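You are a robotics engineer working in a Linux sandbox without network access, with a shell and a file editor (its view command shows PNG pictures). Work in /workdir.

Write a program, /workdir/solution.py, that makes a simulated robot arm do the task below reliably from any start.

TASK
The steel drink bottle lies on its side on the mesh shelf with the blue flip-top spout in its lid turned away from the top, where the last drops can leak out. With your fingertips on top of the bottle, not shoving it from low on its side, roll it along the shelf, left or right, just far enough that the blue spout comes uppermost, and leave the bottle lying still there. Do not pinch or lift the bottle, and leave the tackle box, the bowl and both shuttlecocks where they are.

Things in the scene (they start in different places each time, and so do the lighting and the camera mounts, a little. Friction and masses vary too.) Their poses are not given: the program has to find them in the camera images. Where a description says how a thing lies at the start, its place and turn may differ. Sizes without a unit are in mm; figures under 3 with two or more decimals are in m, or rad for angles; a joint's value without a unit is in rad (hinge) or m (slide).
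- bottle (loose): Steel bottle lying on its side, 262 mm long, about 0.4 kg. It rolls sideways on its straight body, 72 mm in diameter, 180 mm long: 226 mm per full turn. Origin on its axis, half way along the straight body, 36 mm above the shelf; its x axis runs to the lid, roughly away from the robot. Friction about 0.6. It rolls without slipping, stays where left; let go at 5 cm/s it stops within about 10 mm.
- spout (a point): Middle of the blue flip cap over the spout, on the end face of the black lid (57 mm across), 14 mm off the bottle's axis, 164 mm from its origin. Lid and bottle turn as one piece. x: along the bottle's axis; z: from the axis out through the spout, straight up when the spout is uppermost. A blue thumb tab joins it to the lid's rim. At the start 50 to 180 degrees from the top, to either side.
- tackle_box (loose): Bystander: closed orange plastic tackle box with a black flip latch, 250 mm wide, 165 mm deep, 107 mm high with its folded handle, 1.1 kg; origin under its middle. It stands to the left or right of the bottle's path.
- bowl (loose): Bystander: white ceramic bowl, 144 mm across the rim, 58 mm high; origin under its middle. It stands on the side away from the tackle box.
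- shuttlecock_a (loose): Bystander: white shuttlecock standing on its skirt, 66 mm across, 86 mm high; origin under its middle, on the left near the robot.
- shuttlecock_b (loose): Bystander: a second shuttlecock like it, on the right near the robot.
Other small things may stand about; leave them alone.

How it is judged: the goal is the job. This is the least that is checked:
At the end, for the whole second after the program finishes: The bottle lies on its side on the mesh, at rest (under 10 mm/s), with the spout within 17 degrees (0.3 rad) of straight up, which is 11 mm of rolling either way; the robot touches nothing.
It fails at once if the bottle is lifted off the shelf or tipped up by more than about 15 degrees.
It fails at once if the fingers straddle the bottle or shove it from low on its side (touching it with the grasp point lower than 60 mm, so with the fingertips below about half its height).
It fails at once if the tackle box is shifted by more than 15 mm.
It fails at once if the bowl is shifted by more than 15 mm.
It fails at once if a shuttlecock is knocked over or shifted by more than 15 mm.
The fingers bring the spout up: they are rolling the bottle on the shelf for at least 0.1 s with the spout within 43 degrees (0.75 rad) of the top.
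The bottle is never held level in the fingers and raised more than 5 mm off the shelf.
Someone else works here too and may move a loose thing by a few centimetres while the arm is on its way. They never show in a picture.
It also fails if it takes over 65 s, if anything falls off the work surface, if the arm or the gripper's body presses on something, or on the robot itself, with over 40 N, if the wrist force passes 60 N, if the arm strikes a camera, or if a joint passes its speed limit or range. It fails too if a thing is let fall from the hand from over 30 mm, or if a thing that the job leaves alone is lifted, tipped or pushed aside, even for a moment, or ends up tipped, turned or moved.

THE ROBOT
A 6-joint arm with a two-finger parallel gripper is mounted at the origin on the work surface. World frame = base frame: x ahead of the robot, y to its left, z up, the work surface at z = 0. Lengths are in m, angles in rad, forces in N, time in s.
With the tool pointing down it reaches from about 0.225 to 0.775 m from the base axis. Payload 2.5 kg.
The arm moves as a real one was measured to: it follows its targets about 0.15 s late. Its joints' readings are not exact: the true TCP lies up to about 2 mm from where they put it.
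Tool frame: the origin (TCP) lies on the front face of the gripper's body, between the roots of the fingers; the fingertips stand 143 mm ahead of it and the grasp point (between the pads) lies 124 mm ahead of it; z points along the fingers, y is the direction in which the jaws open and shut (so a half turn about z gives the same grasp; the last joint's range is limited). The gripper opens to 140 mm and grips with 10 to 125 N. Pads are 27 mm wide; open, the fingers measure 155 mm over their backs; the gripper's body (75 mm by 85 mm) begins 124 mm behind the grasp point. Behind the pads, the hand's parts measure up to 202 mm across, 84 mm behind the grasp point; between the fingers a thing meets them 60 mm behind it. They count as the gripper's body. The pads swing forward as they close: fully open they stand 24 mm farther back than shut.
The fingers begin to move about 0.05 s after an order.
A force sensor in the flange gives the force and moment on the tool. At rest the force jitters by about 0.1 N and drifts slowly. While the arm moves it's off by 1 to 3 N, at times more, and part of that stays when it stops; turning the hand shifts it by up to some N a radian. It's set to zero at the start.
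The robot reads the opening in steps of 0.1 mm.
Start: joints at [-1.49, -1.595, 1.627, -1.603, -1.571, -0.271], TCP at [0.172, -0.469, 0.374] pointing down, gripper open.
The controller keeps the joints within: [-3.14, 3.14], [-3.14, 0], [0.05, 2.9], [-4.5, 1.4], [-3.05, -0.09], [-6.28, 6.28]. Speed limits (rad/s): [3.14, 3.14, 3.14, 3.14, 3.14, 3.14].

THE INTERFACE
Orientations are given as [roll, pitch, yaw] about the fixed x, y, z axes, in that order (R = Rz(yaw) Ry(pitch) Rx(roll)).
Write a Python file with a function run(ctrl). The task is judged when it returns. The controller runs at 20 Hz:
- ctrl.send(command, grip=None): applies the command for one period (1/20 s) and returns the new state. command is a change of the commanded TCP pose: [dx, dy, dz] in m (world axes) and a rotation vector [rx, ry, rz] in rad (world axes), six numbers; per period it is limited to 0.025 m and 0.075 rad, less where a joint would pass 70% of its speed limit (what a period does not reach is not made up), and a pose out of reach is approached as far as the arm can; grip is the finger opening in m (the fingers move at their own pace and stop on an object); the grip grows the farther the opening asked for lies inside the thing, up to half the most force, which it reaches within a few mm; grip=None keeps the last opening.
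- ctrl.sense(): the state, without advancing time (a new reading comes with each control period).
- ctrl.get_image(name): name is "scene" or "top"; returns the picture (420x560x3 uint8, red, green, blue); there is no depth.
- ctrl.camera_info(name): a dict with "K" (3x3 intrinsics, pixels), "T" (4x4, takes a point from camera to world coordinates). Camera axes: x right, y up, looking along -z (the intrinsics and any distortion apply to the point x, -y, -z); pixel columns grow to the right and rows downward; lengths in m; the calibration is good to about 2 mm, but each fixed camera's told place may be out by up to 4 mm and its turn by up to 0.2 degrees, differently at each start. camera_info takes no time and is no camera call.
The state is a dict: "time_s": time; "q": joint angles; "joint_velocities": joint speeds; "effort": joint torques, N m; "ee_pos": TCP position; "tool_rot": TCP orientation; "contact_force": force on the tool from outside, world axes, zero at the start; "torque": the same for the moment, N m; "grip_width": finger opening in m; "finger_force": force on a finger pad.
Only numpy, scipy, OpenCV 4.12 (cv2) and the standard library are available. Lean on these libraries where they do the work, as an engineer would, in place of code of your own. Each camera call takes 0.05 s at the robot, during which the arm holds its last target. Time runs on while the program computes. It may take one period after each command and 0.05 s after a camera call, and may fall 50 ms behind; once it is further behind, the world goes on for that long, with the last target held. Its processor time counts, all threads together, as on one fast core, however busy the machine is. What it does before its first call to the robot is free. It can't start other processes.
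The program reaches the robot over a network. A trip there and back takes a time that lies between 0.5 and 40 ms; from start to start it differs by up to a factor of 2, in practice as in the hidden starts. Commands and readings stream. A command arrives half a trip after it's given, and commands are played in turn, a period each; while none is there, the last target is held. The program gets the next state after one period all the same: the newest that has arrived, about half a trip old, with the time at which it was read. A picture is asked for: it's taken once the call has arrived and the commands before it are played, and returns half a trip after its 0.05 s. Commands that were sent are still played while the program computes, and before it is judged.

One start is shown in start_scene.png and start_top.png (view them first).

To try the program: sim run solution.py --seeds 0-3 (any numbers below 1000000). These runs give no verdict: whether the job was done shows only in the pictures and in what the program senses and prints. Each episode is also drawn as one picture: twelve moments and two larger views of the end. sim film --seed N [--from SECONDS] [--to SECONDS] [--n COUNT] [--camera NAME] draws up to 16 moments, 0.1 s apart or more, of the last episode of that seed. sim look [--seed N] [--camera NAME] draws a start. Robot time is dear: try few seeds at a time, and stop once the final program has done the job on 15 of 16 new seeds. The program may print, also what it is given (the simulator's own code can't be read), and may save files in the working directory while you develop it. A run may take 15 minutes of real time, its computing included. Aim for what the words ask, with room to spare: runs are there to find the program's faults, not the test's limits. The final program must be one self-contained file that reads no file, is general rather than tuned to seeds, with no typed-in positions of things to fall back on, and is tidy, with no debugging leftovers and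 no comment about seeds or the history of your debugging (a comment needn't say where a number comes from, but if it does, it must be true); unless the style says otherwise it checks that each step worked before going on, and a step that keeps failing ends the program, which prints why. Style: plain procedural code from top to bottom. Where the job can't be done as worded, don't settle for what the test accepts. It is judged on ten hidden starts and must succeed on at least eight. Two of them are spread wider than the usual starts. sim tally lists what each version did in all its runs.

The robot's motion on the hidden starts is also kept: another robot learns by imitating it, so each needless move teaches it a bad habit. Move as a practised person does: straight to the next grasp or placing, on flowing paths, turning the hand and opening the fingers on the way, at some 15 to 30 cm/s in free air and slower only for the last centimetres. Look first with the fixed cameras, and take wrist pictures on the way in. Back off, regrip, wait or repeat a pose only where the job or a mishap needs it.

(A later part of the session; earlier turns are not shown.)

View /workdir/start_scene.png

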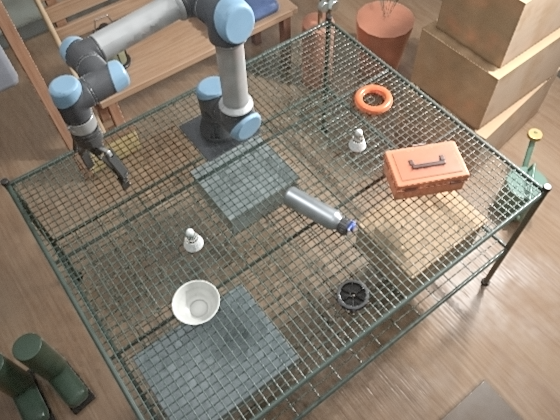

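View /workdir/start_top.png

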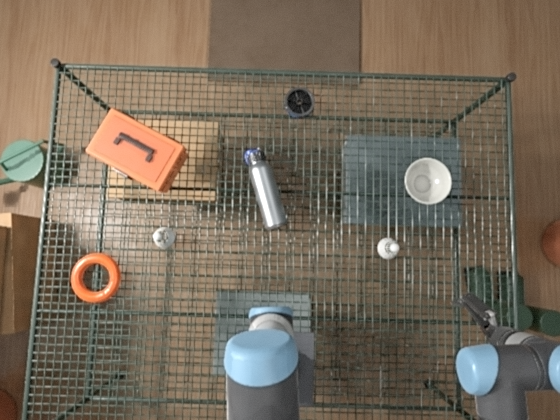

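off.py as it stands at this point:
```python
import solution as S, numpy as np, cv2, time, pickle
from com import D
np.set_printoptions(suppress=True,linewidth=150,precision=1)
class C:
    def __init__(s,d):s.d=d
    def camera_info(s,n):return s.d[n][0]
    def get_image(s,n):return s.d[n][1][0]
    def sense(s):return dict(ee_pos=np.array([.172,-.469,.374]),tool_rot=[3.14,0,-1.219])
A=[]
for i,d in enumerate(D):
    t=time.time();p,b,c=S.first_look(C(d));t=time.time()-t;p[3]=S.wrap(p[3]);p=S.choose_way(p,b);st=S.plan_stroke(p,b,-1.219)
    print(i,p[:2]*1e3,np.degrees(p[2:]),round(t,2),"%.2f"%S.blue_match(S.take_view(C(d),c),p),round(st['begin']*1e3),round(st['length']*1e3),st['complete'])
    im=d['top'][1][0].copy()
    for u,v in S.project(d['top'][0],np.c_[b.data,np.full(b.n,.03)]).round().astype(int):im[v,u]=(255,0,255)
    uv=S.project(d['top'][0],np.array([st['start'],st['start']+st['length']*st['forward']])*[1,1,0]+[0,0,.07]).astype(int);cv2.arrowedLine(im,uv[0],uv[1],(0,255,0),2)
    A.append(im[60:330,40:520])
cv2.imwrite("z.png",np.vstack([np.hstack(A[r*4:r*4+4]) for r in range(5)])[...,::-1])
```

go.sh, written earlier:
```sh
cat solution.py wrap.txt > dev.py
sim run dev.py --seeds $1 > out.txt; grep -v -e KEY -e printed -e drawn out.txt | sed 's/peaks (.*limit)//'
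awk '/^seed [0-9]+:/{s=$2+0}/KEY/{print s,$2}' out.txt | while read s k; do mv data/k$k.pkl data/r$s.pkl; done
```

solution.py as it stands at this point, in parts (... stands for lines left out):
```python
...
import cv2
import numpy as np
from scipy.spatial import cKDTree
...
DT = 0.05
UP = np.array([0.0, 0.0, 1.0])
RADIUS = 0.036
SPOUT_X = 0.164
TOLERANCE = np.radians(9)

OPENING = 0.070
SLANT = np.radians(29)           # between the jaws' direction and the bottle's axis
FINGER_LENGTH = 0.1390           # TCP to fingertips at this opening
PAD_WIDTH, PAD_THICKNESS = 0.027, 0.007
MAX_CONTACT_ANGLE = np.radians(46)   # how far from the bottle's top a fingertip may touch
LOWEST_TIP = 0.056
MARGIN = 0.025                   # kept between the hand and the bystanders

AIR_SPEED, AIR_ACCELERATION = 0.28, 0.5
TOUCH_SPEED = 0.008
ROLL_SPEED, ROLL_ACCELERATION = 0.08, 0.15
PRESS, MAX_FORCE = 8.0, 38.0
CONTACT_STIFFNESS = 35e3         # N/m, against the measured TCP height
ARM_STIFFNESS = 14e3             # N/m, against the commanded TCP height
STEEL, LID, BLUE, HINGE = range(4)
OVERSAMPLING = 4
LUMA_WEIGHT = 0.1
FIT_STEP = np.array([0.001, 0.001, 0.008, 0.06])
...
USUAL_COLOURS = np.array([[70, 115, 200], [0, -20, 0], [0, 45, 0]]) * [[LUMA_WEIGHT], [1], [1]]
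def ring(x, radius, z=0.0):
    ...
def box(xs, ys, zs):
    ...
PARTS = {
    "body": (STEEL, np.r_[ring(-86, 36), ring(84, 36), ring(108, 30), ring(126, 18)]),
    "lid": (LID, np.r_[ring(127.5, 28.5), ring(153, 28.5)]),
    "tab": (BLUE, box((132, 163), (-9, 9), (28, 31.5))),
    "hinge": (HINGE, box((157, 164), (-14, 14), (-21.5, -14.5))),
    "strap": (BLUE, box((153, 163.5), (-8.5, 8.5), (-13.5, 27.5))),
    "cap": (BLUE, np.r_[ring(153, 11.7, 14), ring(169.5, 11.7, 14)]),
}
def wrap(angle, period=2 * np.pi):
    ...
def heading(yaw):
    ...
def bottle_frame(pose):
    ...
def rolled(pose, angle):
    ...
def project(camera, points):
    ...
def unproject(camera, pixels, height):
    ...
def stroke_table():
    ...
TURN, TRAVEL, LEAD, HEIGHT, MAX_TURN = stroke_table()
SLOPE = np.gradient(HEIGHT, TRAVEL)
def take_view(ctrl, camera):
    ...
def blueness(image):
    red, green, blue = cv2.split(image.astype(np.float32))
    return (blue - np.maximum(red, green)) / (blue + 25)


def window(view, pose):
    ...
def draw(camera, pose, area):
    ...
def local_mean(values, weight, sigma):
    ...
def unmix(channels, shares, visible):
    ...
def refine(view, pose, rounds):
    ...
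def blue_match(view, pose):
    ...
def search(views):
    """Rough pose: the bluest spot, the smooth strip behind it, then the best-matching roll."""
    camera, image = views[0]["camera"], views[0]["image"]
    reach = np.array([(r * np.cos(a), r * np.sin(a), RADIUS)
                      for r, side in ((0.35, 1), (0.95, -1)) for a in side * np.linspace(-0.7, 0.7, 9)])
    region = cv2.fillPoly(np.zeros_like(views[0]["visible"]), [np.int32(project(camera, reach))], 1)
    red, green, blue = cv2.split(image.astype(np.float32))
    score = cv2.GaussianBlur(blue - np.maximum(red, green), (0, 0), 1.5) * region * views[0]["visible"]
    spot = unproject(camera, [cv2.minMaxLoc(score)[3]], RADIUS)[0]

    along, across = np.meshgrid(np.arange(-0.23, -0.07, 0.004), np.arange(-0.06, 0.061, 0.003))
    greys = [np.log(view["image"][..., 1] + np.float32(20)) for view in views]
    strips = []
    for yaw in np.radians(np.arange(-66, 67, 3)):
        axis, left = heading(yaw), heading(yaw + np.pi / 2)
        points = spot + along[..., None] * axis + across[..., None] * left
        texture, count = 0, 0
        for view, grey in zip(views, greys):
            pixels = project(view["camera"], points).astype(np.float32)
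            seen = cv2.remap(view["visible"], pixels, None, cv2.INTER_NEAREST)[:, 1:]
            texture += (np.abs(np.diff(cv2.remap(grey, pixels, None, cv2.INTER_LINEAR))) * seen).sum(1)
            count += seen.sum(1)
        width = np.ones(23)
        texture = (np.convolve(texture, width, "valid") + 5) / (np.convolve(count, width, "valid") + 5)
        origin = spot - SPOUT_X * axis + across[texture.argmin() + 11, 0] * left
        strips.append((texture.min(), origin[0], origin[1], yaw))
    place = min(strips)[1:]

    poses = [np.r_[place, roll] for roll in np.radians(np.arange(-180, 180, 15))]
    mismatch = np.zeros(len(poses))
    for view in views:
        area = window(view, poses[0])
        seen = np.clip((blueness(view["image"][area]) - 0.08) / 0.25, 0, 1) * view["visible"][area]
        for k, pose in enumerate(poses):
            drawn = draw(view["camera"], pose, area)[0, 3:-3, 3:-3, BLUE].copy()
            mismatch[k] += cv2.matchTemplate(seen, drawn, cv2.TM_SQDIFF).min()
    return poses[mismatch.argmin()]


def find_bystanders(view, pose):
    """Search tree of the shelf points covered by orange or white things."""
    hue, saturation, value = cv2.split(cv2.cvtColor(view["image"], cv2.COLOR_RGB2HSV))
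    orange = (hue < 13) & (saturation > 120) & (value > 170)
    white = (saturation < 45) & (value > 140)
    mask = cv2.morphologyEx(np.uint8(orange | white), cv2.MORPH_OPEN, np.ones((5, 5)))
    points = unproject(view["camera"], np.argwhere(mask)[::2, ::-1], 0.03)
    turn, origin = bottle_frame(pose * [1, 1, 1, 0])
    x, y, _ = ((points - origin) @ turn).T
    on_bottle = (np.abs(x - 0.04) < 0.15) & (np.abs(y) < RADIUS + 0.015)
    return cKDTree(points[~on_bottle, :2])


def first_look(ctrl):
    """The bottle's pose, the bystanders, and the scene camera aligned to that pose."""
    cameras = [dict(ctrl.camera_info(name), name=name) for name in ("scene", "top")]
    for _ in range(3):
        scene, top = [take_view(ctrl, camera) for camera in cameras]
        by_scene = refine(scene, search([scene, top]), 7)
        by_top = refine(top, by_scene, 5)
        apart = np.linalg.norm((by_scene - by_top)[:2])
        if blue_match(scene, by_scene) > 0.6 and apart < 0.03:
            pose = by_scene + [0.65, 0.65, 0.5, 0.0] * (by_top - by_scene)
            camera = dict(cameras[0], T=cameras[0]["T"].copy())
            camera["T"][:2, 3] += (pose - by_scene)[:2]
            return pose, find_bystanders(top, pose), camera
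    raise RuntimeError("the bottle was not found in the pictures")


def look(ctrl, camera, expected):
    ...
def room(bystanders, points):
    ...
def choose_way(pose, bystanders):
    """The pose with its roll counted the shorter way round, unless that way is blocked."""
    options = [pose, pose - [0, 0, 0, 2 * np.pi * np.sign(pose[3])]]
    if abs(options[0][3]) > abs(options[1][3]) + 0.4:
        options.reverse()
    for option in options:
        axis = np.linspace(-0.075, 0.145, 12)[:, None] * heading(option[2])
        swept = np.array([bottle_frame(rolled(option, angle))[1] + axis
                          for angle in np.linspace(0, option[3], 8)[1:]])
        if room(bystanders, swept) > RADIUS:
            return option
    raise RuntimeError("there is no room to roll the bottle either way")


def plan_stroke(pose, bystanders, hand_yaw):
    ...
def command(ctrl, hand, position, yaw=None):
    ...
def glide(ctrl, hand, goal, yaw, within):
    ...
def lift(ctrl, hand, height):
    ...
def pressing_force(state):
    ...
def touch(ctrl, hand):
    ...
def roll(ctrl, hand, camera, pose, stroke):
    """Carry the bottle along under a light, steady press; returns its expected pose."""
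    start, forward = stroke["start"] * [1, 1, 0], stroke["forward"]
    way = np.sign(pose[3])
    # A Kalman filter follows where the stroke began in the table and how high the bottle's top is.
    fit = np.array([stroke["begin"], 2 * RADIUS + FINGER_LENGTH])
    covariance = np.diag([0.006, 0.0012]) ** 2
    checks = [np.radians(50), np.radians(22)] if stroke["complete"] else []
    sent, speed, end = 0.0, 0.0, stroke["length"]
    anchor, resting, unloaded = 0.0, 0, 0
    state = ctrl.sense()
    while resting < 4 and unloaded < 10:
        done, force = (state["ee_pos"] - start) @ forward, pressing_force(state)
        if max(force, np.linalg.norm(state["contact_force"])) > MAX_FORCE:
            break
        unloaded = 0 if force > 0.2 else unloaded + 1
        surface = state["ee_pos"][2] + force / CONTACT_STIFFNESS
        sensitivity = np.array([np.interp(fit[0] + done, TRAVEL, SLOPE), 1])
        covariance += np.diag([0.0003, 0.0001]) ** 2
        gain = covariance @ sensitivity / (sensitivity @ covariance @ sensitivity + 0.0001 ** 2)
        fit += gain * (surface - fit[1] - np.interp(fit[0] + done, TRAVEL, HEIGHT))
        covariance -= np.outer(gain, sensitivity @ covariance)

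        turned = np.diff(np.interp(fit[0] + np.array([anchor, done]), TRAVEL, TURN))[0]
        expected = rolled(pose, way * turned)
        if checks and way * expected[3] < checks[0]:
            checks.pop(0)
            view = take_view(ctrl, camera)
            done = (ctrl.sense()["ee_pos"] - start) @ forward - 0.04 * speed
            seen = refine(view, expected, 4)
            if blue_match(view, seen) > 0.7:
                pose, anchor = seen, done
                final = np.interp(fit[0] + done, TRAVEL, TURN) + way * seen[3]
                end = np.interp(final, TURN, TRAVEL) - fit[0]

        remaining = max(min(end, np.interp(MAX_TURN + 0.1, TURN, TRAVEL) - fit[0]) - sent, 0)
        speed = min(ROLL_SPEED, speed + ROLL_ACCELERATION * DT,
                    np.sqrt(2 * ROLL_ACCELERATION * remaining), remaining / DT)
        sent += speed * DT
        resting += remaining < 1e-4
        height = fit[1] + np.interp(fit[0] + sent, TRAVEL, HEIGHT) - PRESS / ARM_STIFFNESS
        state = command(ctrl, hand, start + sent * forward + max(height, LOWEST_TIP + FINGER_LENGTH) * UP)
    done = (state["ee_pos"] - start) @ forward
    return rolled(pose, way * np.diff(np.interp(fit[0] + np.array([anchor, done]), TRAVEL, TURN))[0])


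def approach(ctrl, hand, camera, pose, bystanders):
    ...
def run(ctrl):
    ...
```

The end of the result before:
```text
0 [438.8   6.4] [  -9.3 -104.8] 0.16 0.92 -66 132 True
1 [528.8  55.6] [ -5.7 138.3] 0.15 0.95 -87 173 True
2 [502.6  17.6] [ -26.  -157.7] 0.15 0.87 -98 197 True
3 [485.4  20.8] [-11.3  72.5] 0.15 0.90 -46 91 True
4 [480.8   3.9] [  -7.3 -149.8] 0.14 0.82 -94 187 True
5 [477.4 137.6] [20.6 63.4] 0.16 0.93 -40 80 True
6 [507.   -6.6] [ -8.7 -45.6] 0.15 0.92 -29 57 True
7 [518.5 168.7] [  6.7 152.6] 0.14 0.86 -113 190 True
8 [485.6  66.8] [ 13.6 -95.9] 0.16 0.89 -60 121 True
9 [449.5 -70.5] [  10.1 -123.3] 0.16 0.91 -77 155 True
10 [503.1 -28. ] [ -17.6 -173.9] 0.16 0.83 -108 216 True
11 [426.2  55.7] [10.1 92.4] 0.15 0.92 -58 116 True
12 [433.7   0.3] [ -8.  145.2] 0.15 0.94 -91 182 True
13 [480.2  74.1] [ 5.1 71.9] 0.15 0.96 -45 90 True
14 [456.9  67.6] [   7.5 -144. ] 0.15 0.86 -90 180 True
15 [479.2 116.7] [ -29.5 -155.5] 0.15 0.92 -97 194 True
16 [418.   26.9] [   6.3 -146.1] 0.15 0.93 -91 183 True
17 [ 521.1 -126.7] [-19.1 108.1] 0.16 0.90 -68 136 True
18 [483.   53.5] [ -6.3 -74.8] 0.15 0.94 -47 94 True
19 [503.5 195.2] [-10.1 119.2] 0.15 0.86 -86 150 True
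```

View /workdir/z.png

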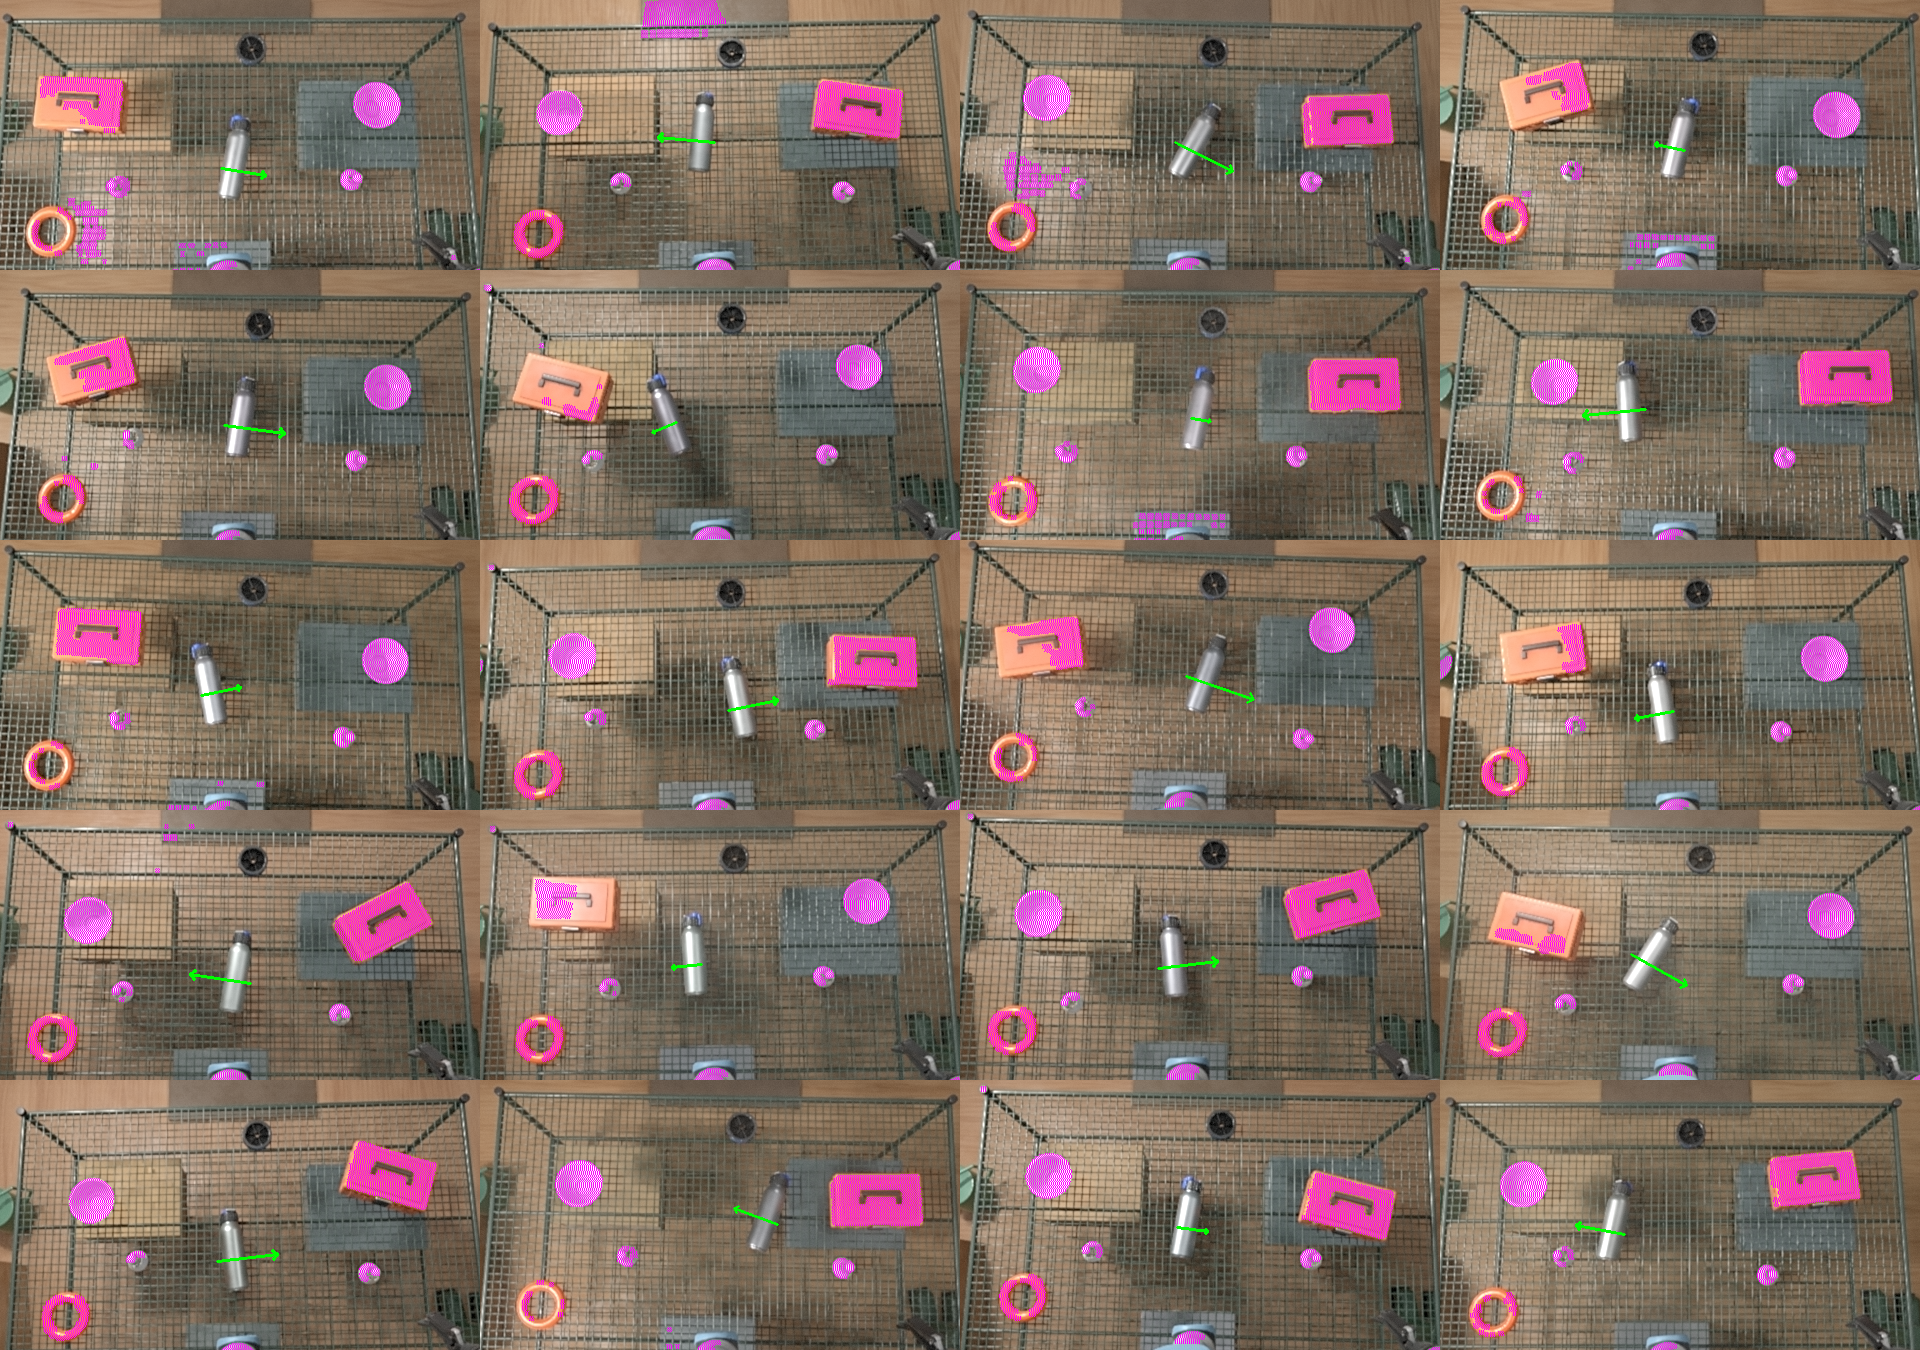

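```bash
cd /workdir; bash go.sh 10,3,1 || true; cat out.txt | head -5
cat > rep.py <<'E'
import pickle,sys,numpy as np
np.set_printoptions(suppress=True,linewidth=170,precision=1)
for sd in sys.argv[2:]:
    R=pickle.load(open(f"data/r{sd}.pkl","rb"));print("== seed",sd,"T",round(R["t"],1))
    f=lambda p:np.r_[p[:2]*1e3,np.degrees(p[2:])]
    for n,t,r,c,nv,ns in R["ev"]:
        if n=="plan_stroke":r=(r["start"]*1e3,round(r["begin"]*1e3),round(r["length"]*1e3))
        elif n=="blue_match":r=round(float(r),2)
        elif n!="touch":r=f(r)
        if sys.argv[1]=="v" or n in("search","roll","look","first_look","touch"):print("  ",n,round(t,2),r,"cpu %.3f"%c)
    a=[e[5] for e in R["ev"] if e[0]=="touch"];b=[e[5] for e in R["ev"] if e[0]=="roll"]
    for i,j in zip(a,b):
        print("   F",np.array([2*s["finger_force"] for p,s in R["steps"][i-2:j+4]]).round().astype(int))
        print("   z",np.array([s["ee_pos"][2]*1e3+2*s["finger_force"]/35 for p,s in R["steps"][i:j:2]]))
E
python3 rep.py v 10 3 1
```

```text
seed 10: ran (11.99 s, 0.21 s of it while the program computed)
  : {'wrist_N': 11.37, 'joint_speed': 0.26}
    Done: the spout is -1 degrees from the top.
seed 3: ran (9.93 s, 0.3 s of it while the program computed)
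  : {'wrist_N': 11.48, 'joint_speed': 0.29}; upsets: ['bottle was moved 25 mm at 1.8 s']
    Done: the spout is -2 degrees from the top.
seed 1: ran (10.8 s, 0.23 s of it while the program computed)
  : {'wrist_N': 12.68, 'joint_speed': 0.26}
    Done: the spout is 3 degrees from the top.
3 run
seed 10: ran (11.99 s, 0.21 s of it while the program computed)
  peaks (forces smoothed over 0.04 s; joint_speed as a share of its limit): {'wrist_N': 11.37, 'joint_speed': 0.26}
  printed:
    Done: the spout is -1 degrees from the top.
    KEY 0.33803
== seed 10 T 8.5
   search 0.21 [ 506.7  -24.9  -18.  -165. ] cpu 0.110
   refine 0.28 [ 504.4  -23.2  -17.8 -173.9] cpu 0.080
   refine 0.28 [ 502.2  -30.3  -17.4 -176.8] cpu 0.046
   blue_match 0.28 0.83 cpu 0.001
   first_look 0.33 [ 503.   -27.8  -17.6 -173.9] cpu 0.257
   plan_stroke 0.33 (array([519.1,  22.9, 209.5]), -108, 216) cpu 0.001
   refine 2.88 [ 502.8  -26.9  -18.3 -172.8] cpu 0.032
   blue_match 2.88 0.84 cpu 0.001
   look 2.88 [ 502.8  -26.9  -18.3 -172.8] cpu 0.037
   plan_stroke 2.88 (array([519.1,  22.9, 209.5]), -108, 216) cpu 0.000
   refine 3.44 [ 502.8  -26.6  -18.4 -171.5] cpu 0.031
   blue_match 3.44 0.84 cpu 0.001
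   look 3.44 [ 502.8  -26.6  -18.4 -171.5] cpu 0.037
   touch 4.54 True cpu 0.016
   refine 6.95 [ 478.  -104.6  -16.3  -40.6] cpu 0.028
   blue_match 6.95 0.94 cpu 0.001
   refine 7.36 [ 473.7 -119.3  -16.5  -20.8] cpu 0.030
   blue_match 7.36 0.88 cpu 0.001
   roll 7.96 [ 470.  -131.9  -16.5    0. ] cpu 0.123
   refine 8.47 [ 467.3 -130.5  -16.8   -1.4] cpu 0.032
   blue_match 8.47 0.97 cpu 0.001
   look 8.47 [ 467.3 -130.5  -16.8   -1.4] cpu 0.037
   F [ 0  1  2  2  2  3  3  3  6  6  6  6  6  7  7  8  8  9 10 10 11 11 11 10  9  8  7  6  6  6  6  6  5  5  3  2  1  1  4  6  7  8  7  7  7  6  6  6  6  6  5  5  4  2  1  1
  0  0  0  0  0  1  1  1  1  2  2  2  3  2  0  0]
   z [201.9 201.7 202.1 203.  204.4 206.  207.7 209.2 210.4 211.1 211.5 211.5 211.5 211.5 211.5 211.4 211.3 211.  210.9 211.2 211.3 211.2 211.2 211.2 211.2 211.1 210.8 209.9
 209.1 208.  206.8 205.9 205.4]
== seed 3 T 6.4
   search 0.2 [477.9  25.3 -12.   75. ] cpu 0.079
   refine 0.26 [483.2  21.4 -11.4  72.5] cpu 0.063
   refine 0.26 [486.6  20.4 -11.2  84.5] cpu 0.040
   blue_match 0.26 0.9 cpu 0.001
   first_look 0.26 [485.4  20.7 -11.3  72.5] cpu 0.199
   plan_stroke 0.31 (array([481. ,  -1.6, 213. ]), -46, 91) cpu 0.001
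   refine 2.73 [496.   36.1 -17.3  70.6] cpu 0.032
   blue_match 2.73 0.07 cpu 0.001
   search 2.79 [465.   46.1 -12.   90. ] cpu 0.035
   refine 2.84 [472.   43.2 -10.7  81.6] cpu 0.056
   blue_match 2.84 0.9 cpu 0.002
   look 2.84 [472.   43.2 -10.7  81.6] cpu 0.130
   plan_stroke 2.84 (array([467.2,  18. , 213. ]), -51, 102) cpu 0.001
   refine 3.46 [472.5  44.3 -11.3  79.6] cpu 0.034
   blue_match 3.46 0.9 cpu 0.001
   look 3.46 [472.5  44.3 -11.3  79.6] cpu 0.040
   touch 3.91 True cpu 0.006
   refine 4.88 [476.6  63.6 -11.9  42.4] cpu 0.030
   blue_match 4.88 0.91 cpu 0.001
   refine 5.28 [479.4  78.1 -11.7  22.9] cpu 0.031
   blue_match 5.28 0.93 cpu 0.001
   roll 5.88 [482.3  91.9 -11.7   0.4] cpu 0.103
   refine 6.4 [482.6  92.6 -11.8  -1.7] cpu 0.031
   blue_match 6.4 0.92 cpu 0.001
   look 6.4 [482.6  92.6 -11.8  -1.7] cpu 0.037
   F [ 0  3  9 10  9  8  7  7  7  7  7  6  6  6  6  6  5  5  5  4  2  2  1  2  5  9 11 11 10  8  6  5  5  4  4  4  4  4  4  4  1  0  0]
   z [211.2 211.2 211.2 211.2 211.2 211.2 211.2 211.2 211.2 210.9 210.7 210.9 211.3 211.5 211.4 211.4 211.4 211.5 211.5]
== seed 1 T 7.3
   search 0.2 [531.2  56.3  -6.  150. ] cpu 0.078
   refine 0.29 [530.5  52.3  -5.1 138.3] cpu 0.088
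   refine 0.35 [527.8  57.4  -6.2 145.5] cpu 0.056
   blue_match 0.35 0.95 cpu 0.003
   first_look 0.35 [528.8  55.6  -5.7 138.3] cpu 0.246
   plan_stroke 0.35 (array([524.5,  12.6, 212.6]), -87, 173) cpu 0.001
   refine 2.92 [528.5  54.7  -4.7 138.9] cpu 0.034
   blue_match 2.92 0.95 cpu 0.001
   look 2.92 [528.5  54.7  -4.7 138.9] cpu 0.039
   plan_stroke 2.92 (array([524.5,  12.6, 212.6]), -87, 173) cpu 0.001
   refine 3.43 [528.4  53.8  -4.4 139.3] cpu 0.036
   blue_match 3.43 0.95 cpu 0.001
   look 3.43 [528.4  53.8  -4.4 139.3] cpu 0.042
   touch 3.93 True cpu 0.007
   refine 5.79 [533.8 116.   -7.1  42.1] cpu 0.036
   blue_match 5.79 0.95 cpu 0.001
   refine 6.21 [534.9 129.   -6.9  18.5] cpu 0.035
   blue_match 6.21 0.94 cpu 0.001
   roll 6.76 [536.3 140.4  -6.9   0.2] cpu 0.126
   refine 7.28 [536.  142.5  -6.1   3.2] cpu 0.034
   blue_match 7.28 0.95 cpu 0.001
   look 7.28 [536.  142.5  -6.1   3.2] cpu 0.040
   F [ 0  1  4  6  5  5  6  6  6  7  7  8  9 10 10 10  9  8  8  8  8  8  8  7  7  6  4  2  2  6 10 12 12 11 10  9  8  8  8  8  8  7  7  6  4  1  1  0  1  1  1  1  2  2  3  3
  3  2  0  0]
   z [210.1 210.1 210.2 210.5 210.8 211.1 211.3 211.4 211.4 211.4 211.4 211.4 211.3 210.9 211.2 211.5 211.6 211.6 211.7 211.7 211.7 211.5 211.  210.5 209.8 209.2 208.8]
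```

```bash
cd /workdir; cat > fin.py <<'E'
import pickle,sys,numpy as np,cv2,solution as S
A=[]
for sd in sys.argv[1:]:
    R=pickle.load(open(f"data/r{sd}.pkl","rb"));p=[e[2] for e in R["ev"] if e[0]=="look"][-1];t=[];o=[]
    for v in R["views"][-2:]:
        v["visible"]=v["visible"].astype(np.float32);q=S.refine(v,p,10);o.append(np.degrees(S.wrap(q[3])))
        Rm,og=S.bottle_frame(q*[1,1,1,0]);a,b=np.meshgrid(np.linspace(.19,.05,280),np.linspace(.055,-.055,220),indexing='ij')
        W=og+a[...,None]*Rm[:,0]+b[...,None]*Rm[:,1]+[0,0,.031]
        im=cv2.remap(v["image"],S.project(v["camera"],W).astype(np.float32),None,cv2.INTER_CUBIC)
        im[::6,110]=(255,255,0)
        for s in(-1,1):im[::6,110+int(s*31*np.sin(.3)*2)]=(255,0,0)
        t.append(im)
    print(sd,"own %.1f scene %.1f top %.1f"%(np.degrees(S.wrap(p[3])),*o))
    im=np.hstack(t);cv2.putText(im,sd,(3,20),0,.7,(255,255,255),2);A.append(im)
while len(A)%4:A.append(A[0]*0)
cv2.imwrite("z.png",np.vstack([np.hstack(A[r:r+4]) for r in range(0,len(A),4)])[...,::-1])
E
python3 fin.py 10 3 1
python3 - <<'E'
import pickle,numpy as np
np.set_printoptions(suppress=True,linewidth=170,precision=2)
R=pickle.load(open("data/r10.pkl","rb"));st=[e[2] for e in R["ev"] if e[0]=="plan_stroke"][-1];f=st["forward"];ax=np.cross(f,[0,0,1])
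i=[e[5] for e in R["ev"] if e[0]=="touch"][0];j=[e[5] for e in R["ev"] if e[0]=="roll"][0]
for p,s in R["steps"][i-2:j+2]:print(np.r_[s["time_s"],(p-st["start"])@f*1e3,(s["ee_pos"]-st["start"])@f*1e3,p[2]*1e3,s["ee_pos"][2]*1e3,2*s["finger_force"],s["contact_force"]@f,s["contact_force"]@ax,s["contact_force"][2]])
E
```

View /workdir/z.png

```text
10 own -1.4 scene -1.2 top -3.0
3 own -1.7 scene -1.5 top -1.7
1 own 3.2 scene 2.9 top -1.1
[  4.49   0.02   0.02 201.32 202.56   0.49  -0.16  -0.11   0.61]
[  4.54   0.02   0.   200.92 202.2    1.05   0.07   0.1    1.3 ]
[  4.59   0.37  -0.02 201.71 201.84   1.91   0.12   0.19   2.01]
[  4.64   1.13   0.06 201.78 201.63   2.41  -0.74   0.72   2.32]
[  4.69   2.25   0.23 202.01 201.68   2.41  -0.56   0.72   2.2 ]
[  4.74   3.75   0.67 202.5  201.82   2.57  -0.89   0.82   1.93]
[  4.79   5.62   1.44 203.13 202.02   2.84  -1.43   1.41   2.24]
[  4.84   7.88   2.56 203.81 202.37   3.05  -1.34   0.69   3.37]
[  4.89  10.5    4.01 204.56 202.86   6.11  -2.62   1.7    5.84]
[  4.94  13.5    5.81 205.44 203.55   6.02  -3.25   1.32   5.87]
[  4.99  16.87   8.03 206.39 204.24   6.3   -2.49   2.24   5.54]
[  5.04  20.62  10.63 207.26 205.02   6.42  -1.56   1.43   6.13]
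[  5.09  24.63  13.6  208.05 205.86   6.47  -2.39   1.62   5.79]
[  5.14  28.62  16.94 208.72 206.7    6.58  -1.31   2.29   6.51]
[  5.19  32.63  20.56 209.27 207.54   7.24  -2.28   2.62   5.72]
[  5.24  36.62  24.36 209.74 208.32   7.86  -2.01   2.12   7.81]
[  5.29  40.63  28.26 210.11 209.     8.48  -1.6    2.08   7.98]
[  5.34  44.63  32.22 210.37 209.59   9.01  -1.97   1.89   8.85]
[  5.39  48.62  36.21 210.52 210.09   9.5   -1.81   2.14   8.63]
[  5.44  52.63  40.21 210.59 210.49  10.02  -1.62   2.11   9.49]
[  5.49  56.63  44.22 210.64 210.78  10.58  -1.77   3.34  10.03]
[  5.54  60.63  48.24 210.69 210.99  11.02  -0.57   3.52  10.46]
[  5.59  64.63  52.26 210.76 211.14  11.11  -1.14   3.39  11.76]
[  5.64  68.63  56.29 210.84 211.23  10.37  -0.99   3.5   11.05]
[  5.69  72.63  60.29 210.91 211.27   8.9   -0.25   2.52   9.1 ]
[  5.74  76.63  64.3  210.94 211.29   7.65  -0.38   2.16   6.97]
[  5.79  80.63  68.29 210.94 211.31   6.67  -0.19   1.6    6.38]
[  5.84  84.63  72.3  210.93 211.31   6.08  -0.35   0.75   5.03]
[  5.89  88.63  76.3  210.92 211.31   5.77  -1.21   0.72   5.17]
[  5.94  92.63  80.3  210.91 211.31   5.64  -1.25   0.36   6.13]
[  5.99  96.63  84.3  210.9  211.3    5.61  -1.05   1.18   5.97]
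[  6.04 100.63  88.29 210.89 211.29   5.6   -1.56   0.45   5.78]
[  6.09 104.63  92.3  210.89 211.28   5.4   -0.38   0.71   5.03]
[  6.14 108.63  96.3  210.86 211.26   4.78  -0.24   0.49   3.89]
[  6.19 112.63 100.3  210.72 211.23   3.49   0.34   0.22   3.27]
[  6.24 116.63 104.3  210.44 211.14   2.15  -0.57   0.47   1.66]
[  6.29 120.63 108.29 210.54 210.98   1.13   0.29  -0.35   0.65]
[  6.34 124.63 112.29 210.53 210.8    1.13  -0.66  -0.41   0.69]
[  6.39 128.63 116.27 210.46 210.78   4.05  -0.8    0.98   3.91]
[  6.44 132.63 120.27 210.58 210.87   6.25  -0.81   2.35   6.61]
[  6.49 136.63 124.27 210.57 210.95   7.49  -0.41   2.72   7.71]
[  6.54 140.63 128.28 210.58 211.01   7.7   -0.92   2.41   8.14]
[  6.59 144.63 132.28 210.63 211.04   7.48  -0.61   2.66   7.54]
[  6.64 148.63 136.28 210.66 211.05   7.1   -0.9    2.05   6.36]
[  6.69 152.63 140.29 210.67 211.06   6.64  -0.12   1.8    6.69]
[  6.74 156.63 144.29 210.68 211.07   6.26  -0.67   2.38   6.27]
[  6.79 160.63 148.28 210.68 211.07   6.     0.1    2.2    5.92]
[  6.84 164.63 152.28 210.67 211.07   5.84  -0.65   1.81   6.05]
[  6.89 168.63 156.28 210.67 211.07   5.74  -0.85   1.58   5.7 ]
[  7.   172.63 164.2  210.66 211.06   5.81  -0.15   1.5    5.42]
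[  7.05 176.63 166.79 210.66 211.06   5.38  -0.99   1.12   5.18]
[  7.1  180.63 169.7  210.64 211.05   4.75  -0.26   1.09   4.2 ]
[  7.15 184.63 173.04 210.53 211.01   3.76  -0.78  -0.25   2.95]
[  7.2  188.63 176.68 210.28 210.94   2.49  -0.67  -0.27   1.65]
[  7.25 192.47 180.49 209.9  210.8    1.4    0.19  -0.48   1.53]
[  7.3  195.93 184.37 209.38 210.57   0.75   0.58  -0.22   1.16]
[  7.41 199.36 191.84 208.69 209.86   0.25   0.2    0.44   0.76]
[  7.46 202.38 194.2  207.85 209.55   0.14  -1.34   0.27   0.27]
[  7.51 205.01 196.71 207.25 209.12   0.18  -0.32   0.45   0.82]
[  7.56 207.23 199.37 206.66 208.56   0.34   0.66   0.83   0.23]
[  7.61 209.04 202.01 206.09 207.96   0.48  -0.22   0.89   0.33]
[  7.66 210.42 204.45 205.6  207.38   0.62   0.05  -0.01   0.6 ]
[  7.71 211.36 206.58 205.23 206.8    0.83   0.25  -0.17   0.96]
[  7.76 211.59 208.37 205.05 206.28   1.09   0.46  -0.17   1.32]
[  7.81 211.59 209.72 204.95 205.86   1.38  -0.19  -0.13   0.89]
[  7.86 211.59 210.59 204.87 205.55   1.69   0.37   0.25   1.46]
[  7.91 211.59 211.1  204.79 205.34   2.01   0.62   0.76   2.01]
[  7.96 211.59 211.38 204.72 205.21   2.32   0.46   0.8    2.46]
[  8.01 211.59 211.53 206.44 205.12   2.61   0.68   0.88   2.65]
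[  8.06 211.59 211.59 211.03 205.24   1.66   0.43   0.7    1.28]
```

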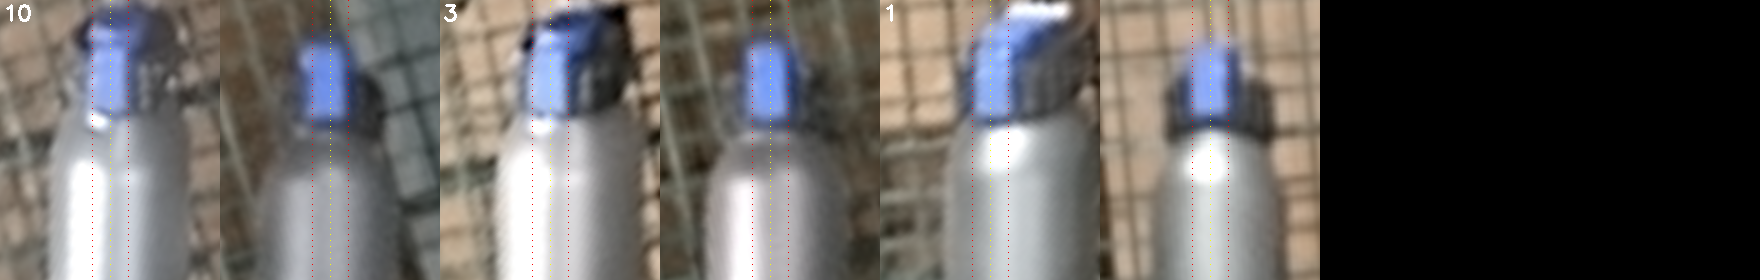

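```bash
cd /workdir; python3 - <<'E'
s=open('solution.py').read()
def rep(a,b):
    global s
    assert s.count(a)==1,a
    s=s.replace(a,b)
rep('''PAD_WIDTH, PAD_THICKNESS = 0.027, 0.007
''','''PAD_WIDTH, PAD_THICKNESS = 0.0245, 0.007   # the part of a fingertip that bears load
''')
rep("FINGER_LENGTH = 0.1390 ","FINGER_LENGTH = 0.1393 ")
rep('''    red, green, blue = cv2.split(image.astype(np.float32))
    return (blue - np.maximum(red, green)) / (blue + 25)
''','''    """High for the spout's deep blue, low for the arm's sky-blue caps and for all else."""
    red, green, blue = cv2.split(image.astype(np.float32))
    return np.minimum(blue - red, blue + red - 2 * green) / (blue + 40)
''')
rep('''    red, green, blue = cv2.split(image.astype(np.float32))
    score = cv2.GaussianBlur(blue - np.maximum(red, green), (0, 0), 1.5) * region''','''    score = cv2.GaussianBlur(blueness(image), (0, 0), 1.2) * region''')
a=s.index("def find_bystanders");b=s.index("def first_look")
s=s[:a]+'''def find_bystanders(views, pose):
    """Search tree of the places on the shelf where both cameras see orange or white."""
    x, y = np.meshgrid(np.arange(0.2, 0.95, 0.004), np.arange(-0.65, 0.65, 0.004))
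    masks = []
    for view in views:
        red, green, blue = cv2.split(view["image"].astype(np.float32))
        orange = (red > 140) & (red - green > 0.22 * red) & (red - green > 1.2 * (green - blue))
        white = (green > 125) & (np.abs(red - blue) < 0.16 * green)
        mask = cv2.morphologyEx(np.uint8(orange | white), cv2.MORPH_OPEN, np.ones((4, 4)))
        masks.append(cv2.morphologyEx(mask, cv2.MORPH_CLOSE, np.ones((7, 7))))
    occupied = np.zeros(x.shape, bool)
    for height in (0.01, 0.05):
        points = np.dstack([x, y, np.full(x.shape, height)])
        scene, top = [cv2.remap(mask, project(view["camera"], points).astype(np.float32), None,
                                cv2.INTER_NEAREST) for view, mask in zip(views, masks)]
        occupied |= (scene & top) > 0
    points = np.c_[x[occupied], y[occupied]]
    axis, left = heading(pose[2])[:2], heading(pose[2] + np.pi / 2)[:2]
    on_bottle = ((np.abs((points - pose[:2]) @ axis - 0.04) < 0.16)
                 & (np.abs((points - pose[:2]) @ left) < RADIUS + 0.02))
    return cKDTree(points[~on_bottle])


'''+s[b:]
rep("find_bystanders(top, pose)","find_bystanders([scene, top], pose)")
rep('''        swept = np.array([bottle_frame(rolled(option, angle))[1] + axis
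                          for angle in np.linspace(0, option[3], 8)[1:]])
        if room(bystanders, swept) > RADIUS:
''','''        gaps = [room(bystanders, bottle_frame(rolled(option, angle))[1] + axis) - RADIUS
                for angle in np.linspace(0, option[3], 8)]
        if min(gaps) >= min(gaps[0], 0.006):
''')
rep('''        height = fit[1] + np.interp(fit[0] + sent, TRAVEL, HEIGHT) - PRESS / ARM_STIFFNESS
''','''        # Past the bottle's top only a pad's corner bears, which gives way more.
        depth = PRESS / ARM_STIFFNESS + 0.0015 * max(-np.interp(fit[0] + sent, TRAVEL, SLOPE), 0)
        height = fit[1] + np.interp(fit[0] + sent, TRAVEL, HEIGHT) - depth
''')
open('solution.py','w').write(s)
E
OMP_NUM_THREADS=1 python3 off.py
```

View /workdir/z.png

```text
0 [438.2   6.7] [  -9.2 -113.5] 0.18 0.92 -71 143 True
1 [528.7  55.6] [ -5.6 138.6] 0.18 0.94 -87 174 True
2 [502.7  17.6] [ -26.  -158.2] 0.17 0.86 -99 197 True
3 [481.9  21. ] [-12.5 159.7] 0.17 0.74 -99 199 True
4 [480.8   3.9] [  -7.3 -148.1] 0.17 0.80 -93 185 True
5 [475.5 137.6] [  19.9 -175.9] 0.18 0.72 -109 217 True
6 [506.9  -6.4] [  -9. -121.] 0.16 0.88 -76 152 True
7 [518.2 168.8] [  6.9 147. ] 0.16 0.85 -100 165 False
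8 [485.2  66.5] [  14.  -111.9] 0.16 0.88 -70 141 True
9 [449.  -70.7] [  10.6 -131.4] 0.17 0.85 -82 165 True
10 [503.  -27.9] [ -17.6 -174.6] 0.17 0.82 -108 216 True
11 [425.2  55.5] [ 10.2 129.7] 0.17 0.89 -81 163 True
12 [433.8   0.5] [ -8.1 145.1] 0.16 0.93 -91 182 True
13 [478.7  73.7] [  3.6 176.6] 0.16 0.77 -109 218 True
14 [456.8  67.8] [   7.3 -141.7] 0.17 0.82 -89 177 True
15 [479.1 116.6] [ -29.5 -155.8] 0.17 0.86 -97 194 True
16 [418.   27.3] [   6.  -144.4] 0.17 0.89 -90 181 True
17 [ 521.2 -126.9] [-19.  104.6] 0.17 0.91 -66 131 True
18 [483.1  53.6] [  -5.4 -118.8] 0.17 0.92 -75 149 True
19 [503.2 195.1] [ -10.1 -233.6] 0.17 0.88 -117 234 False
```

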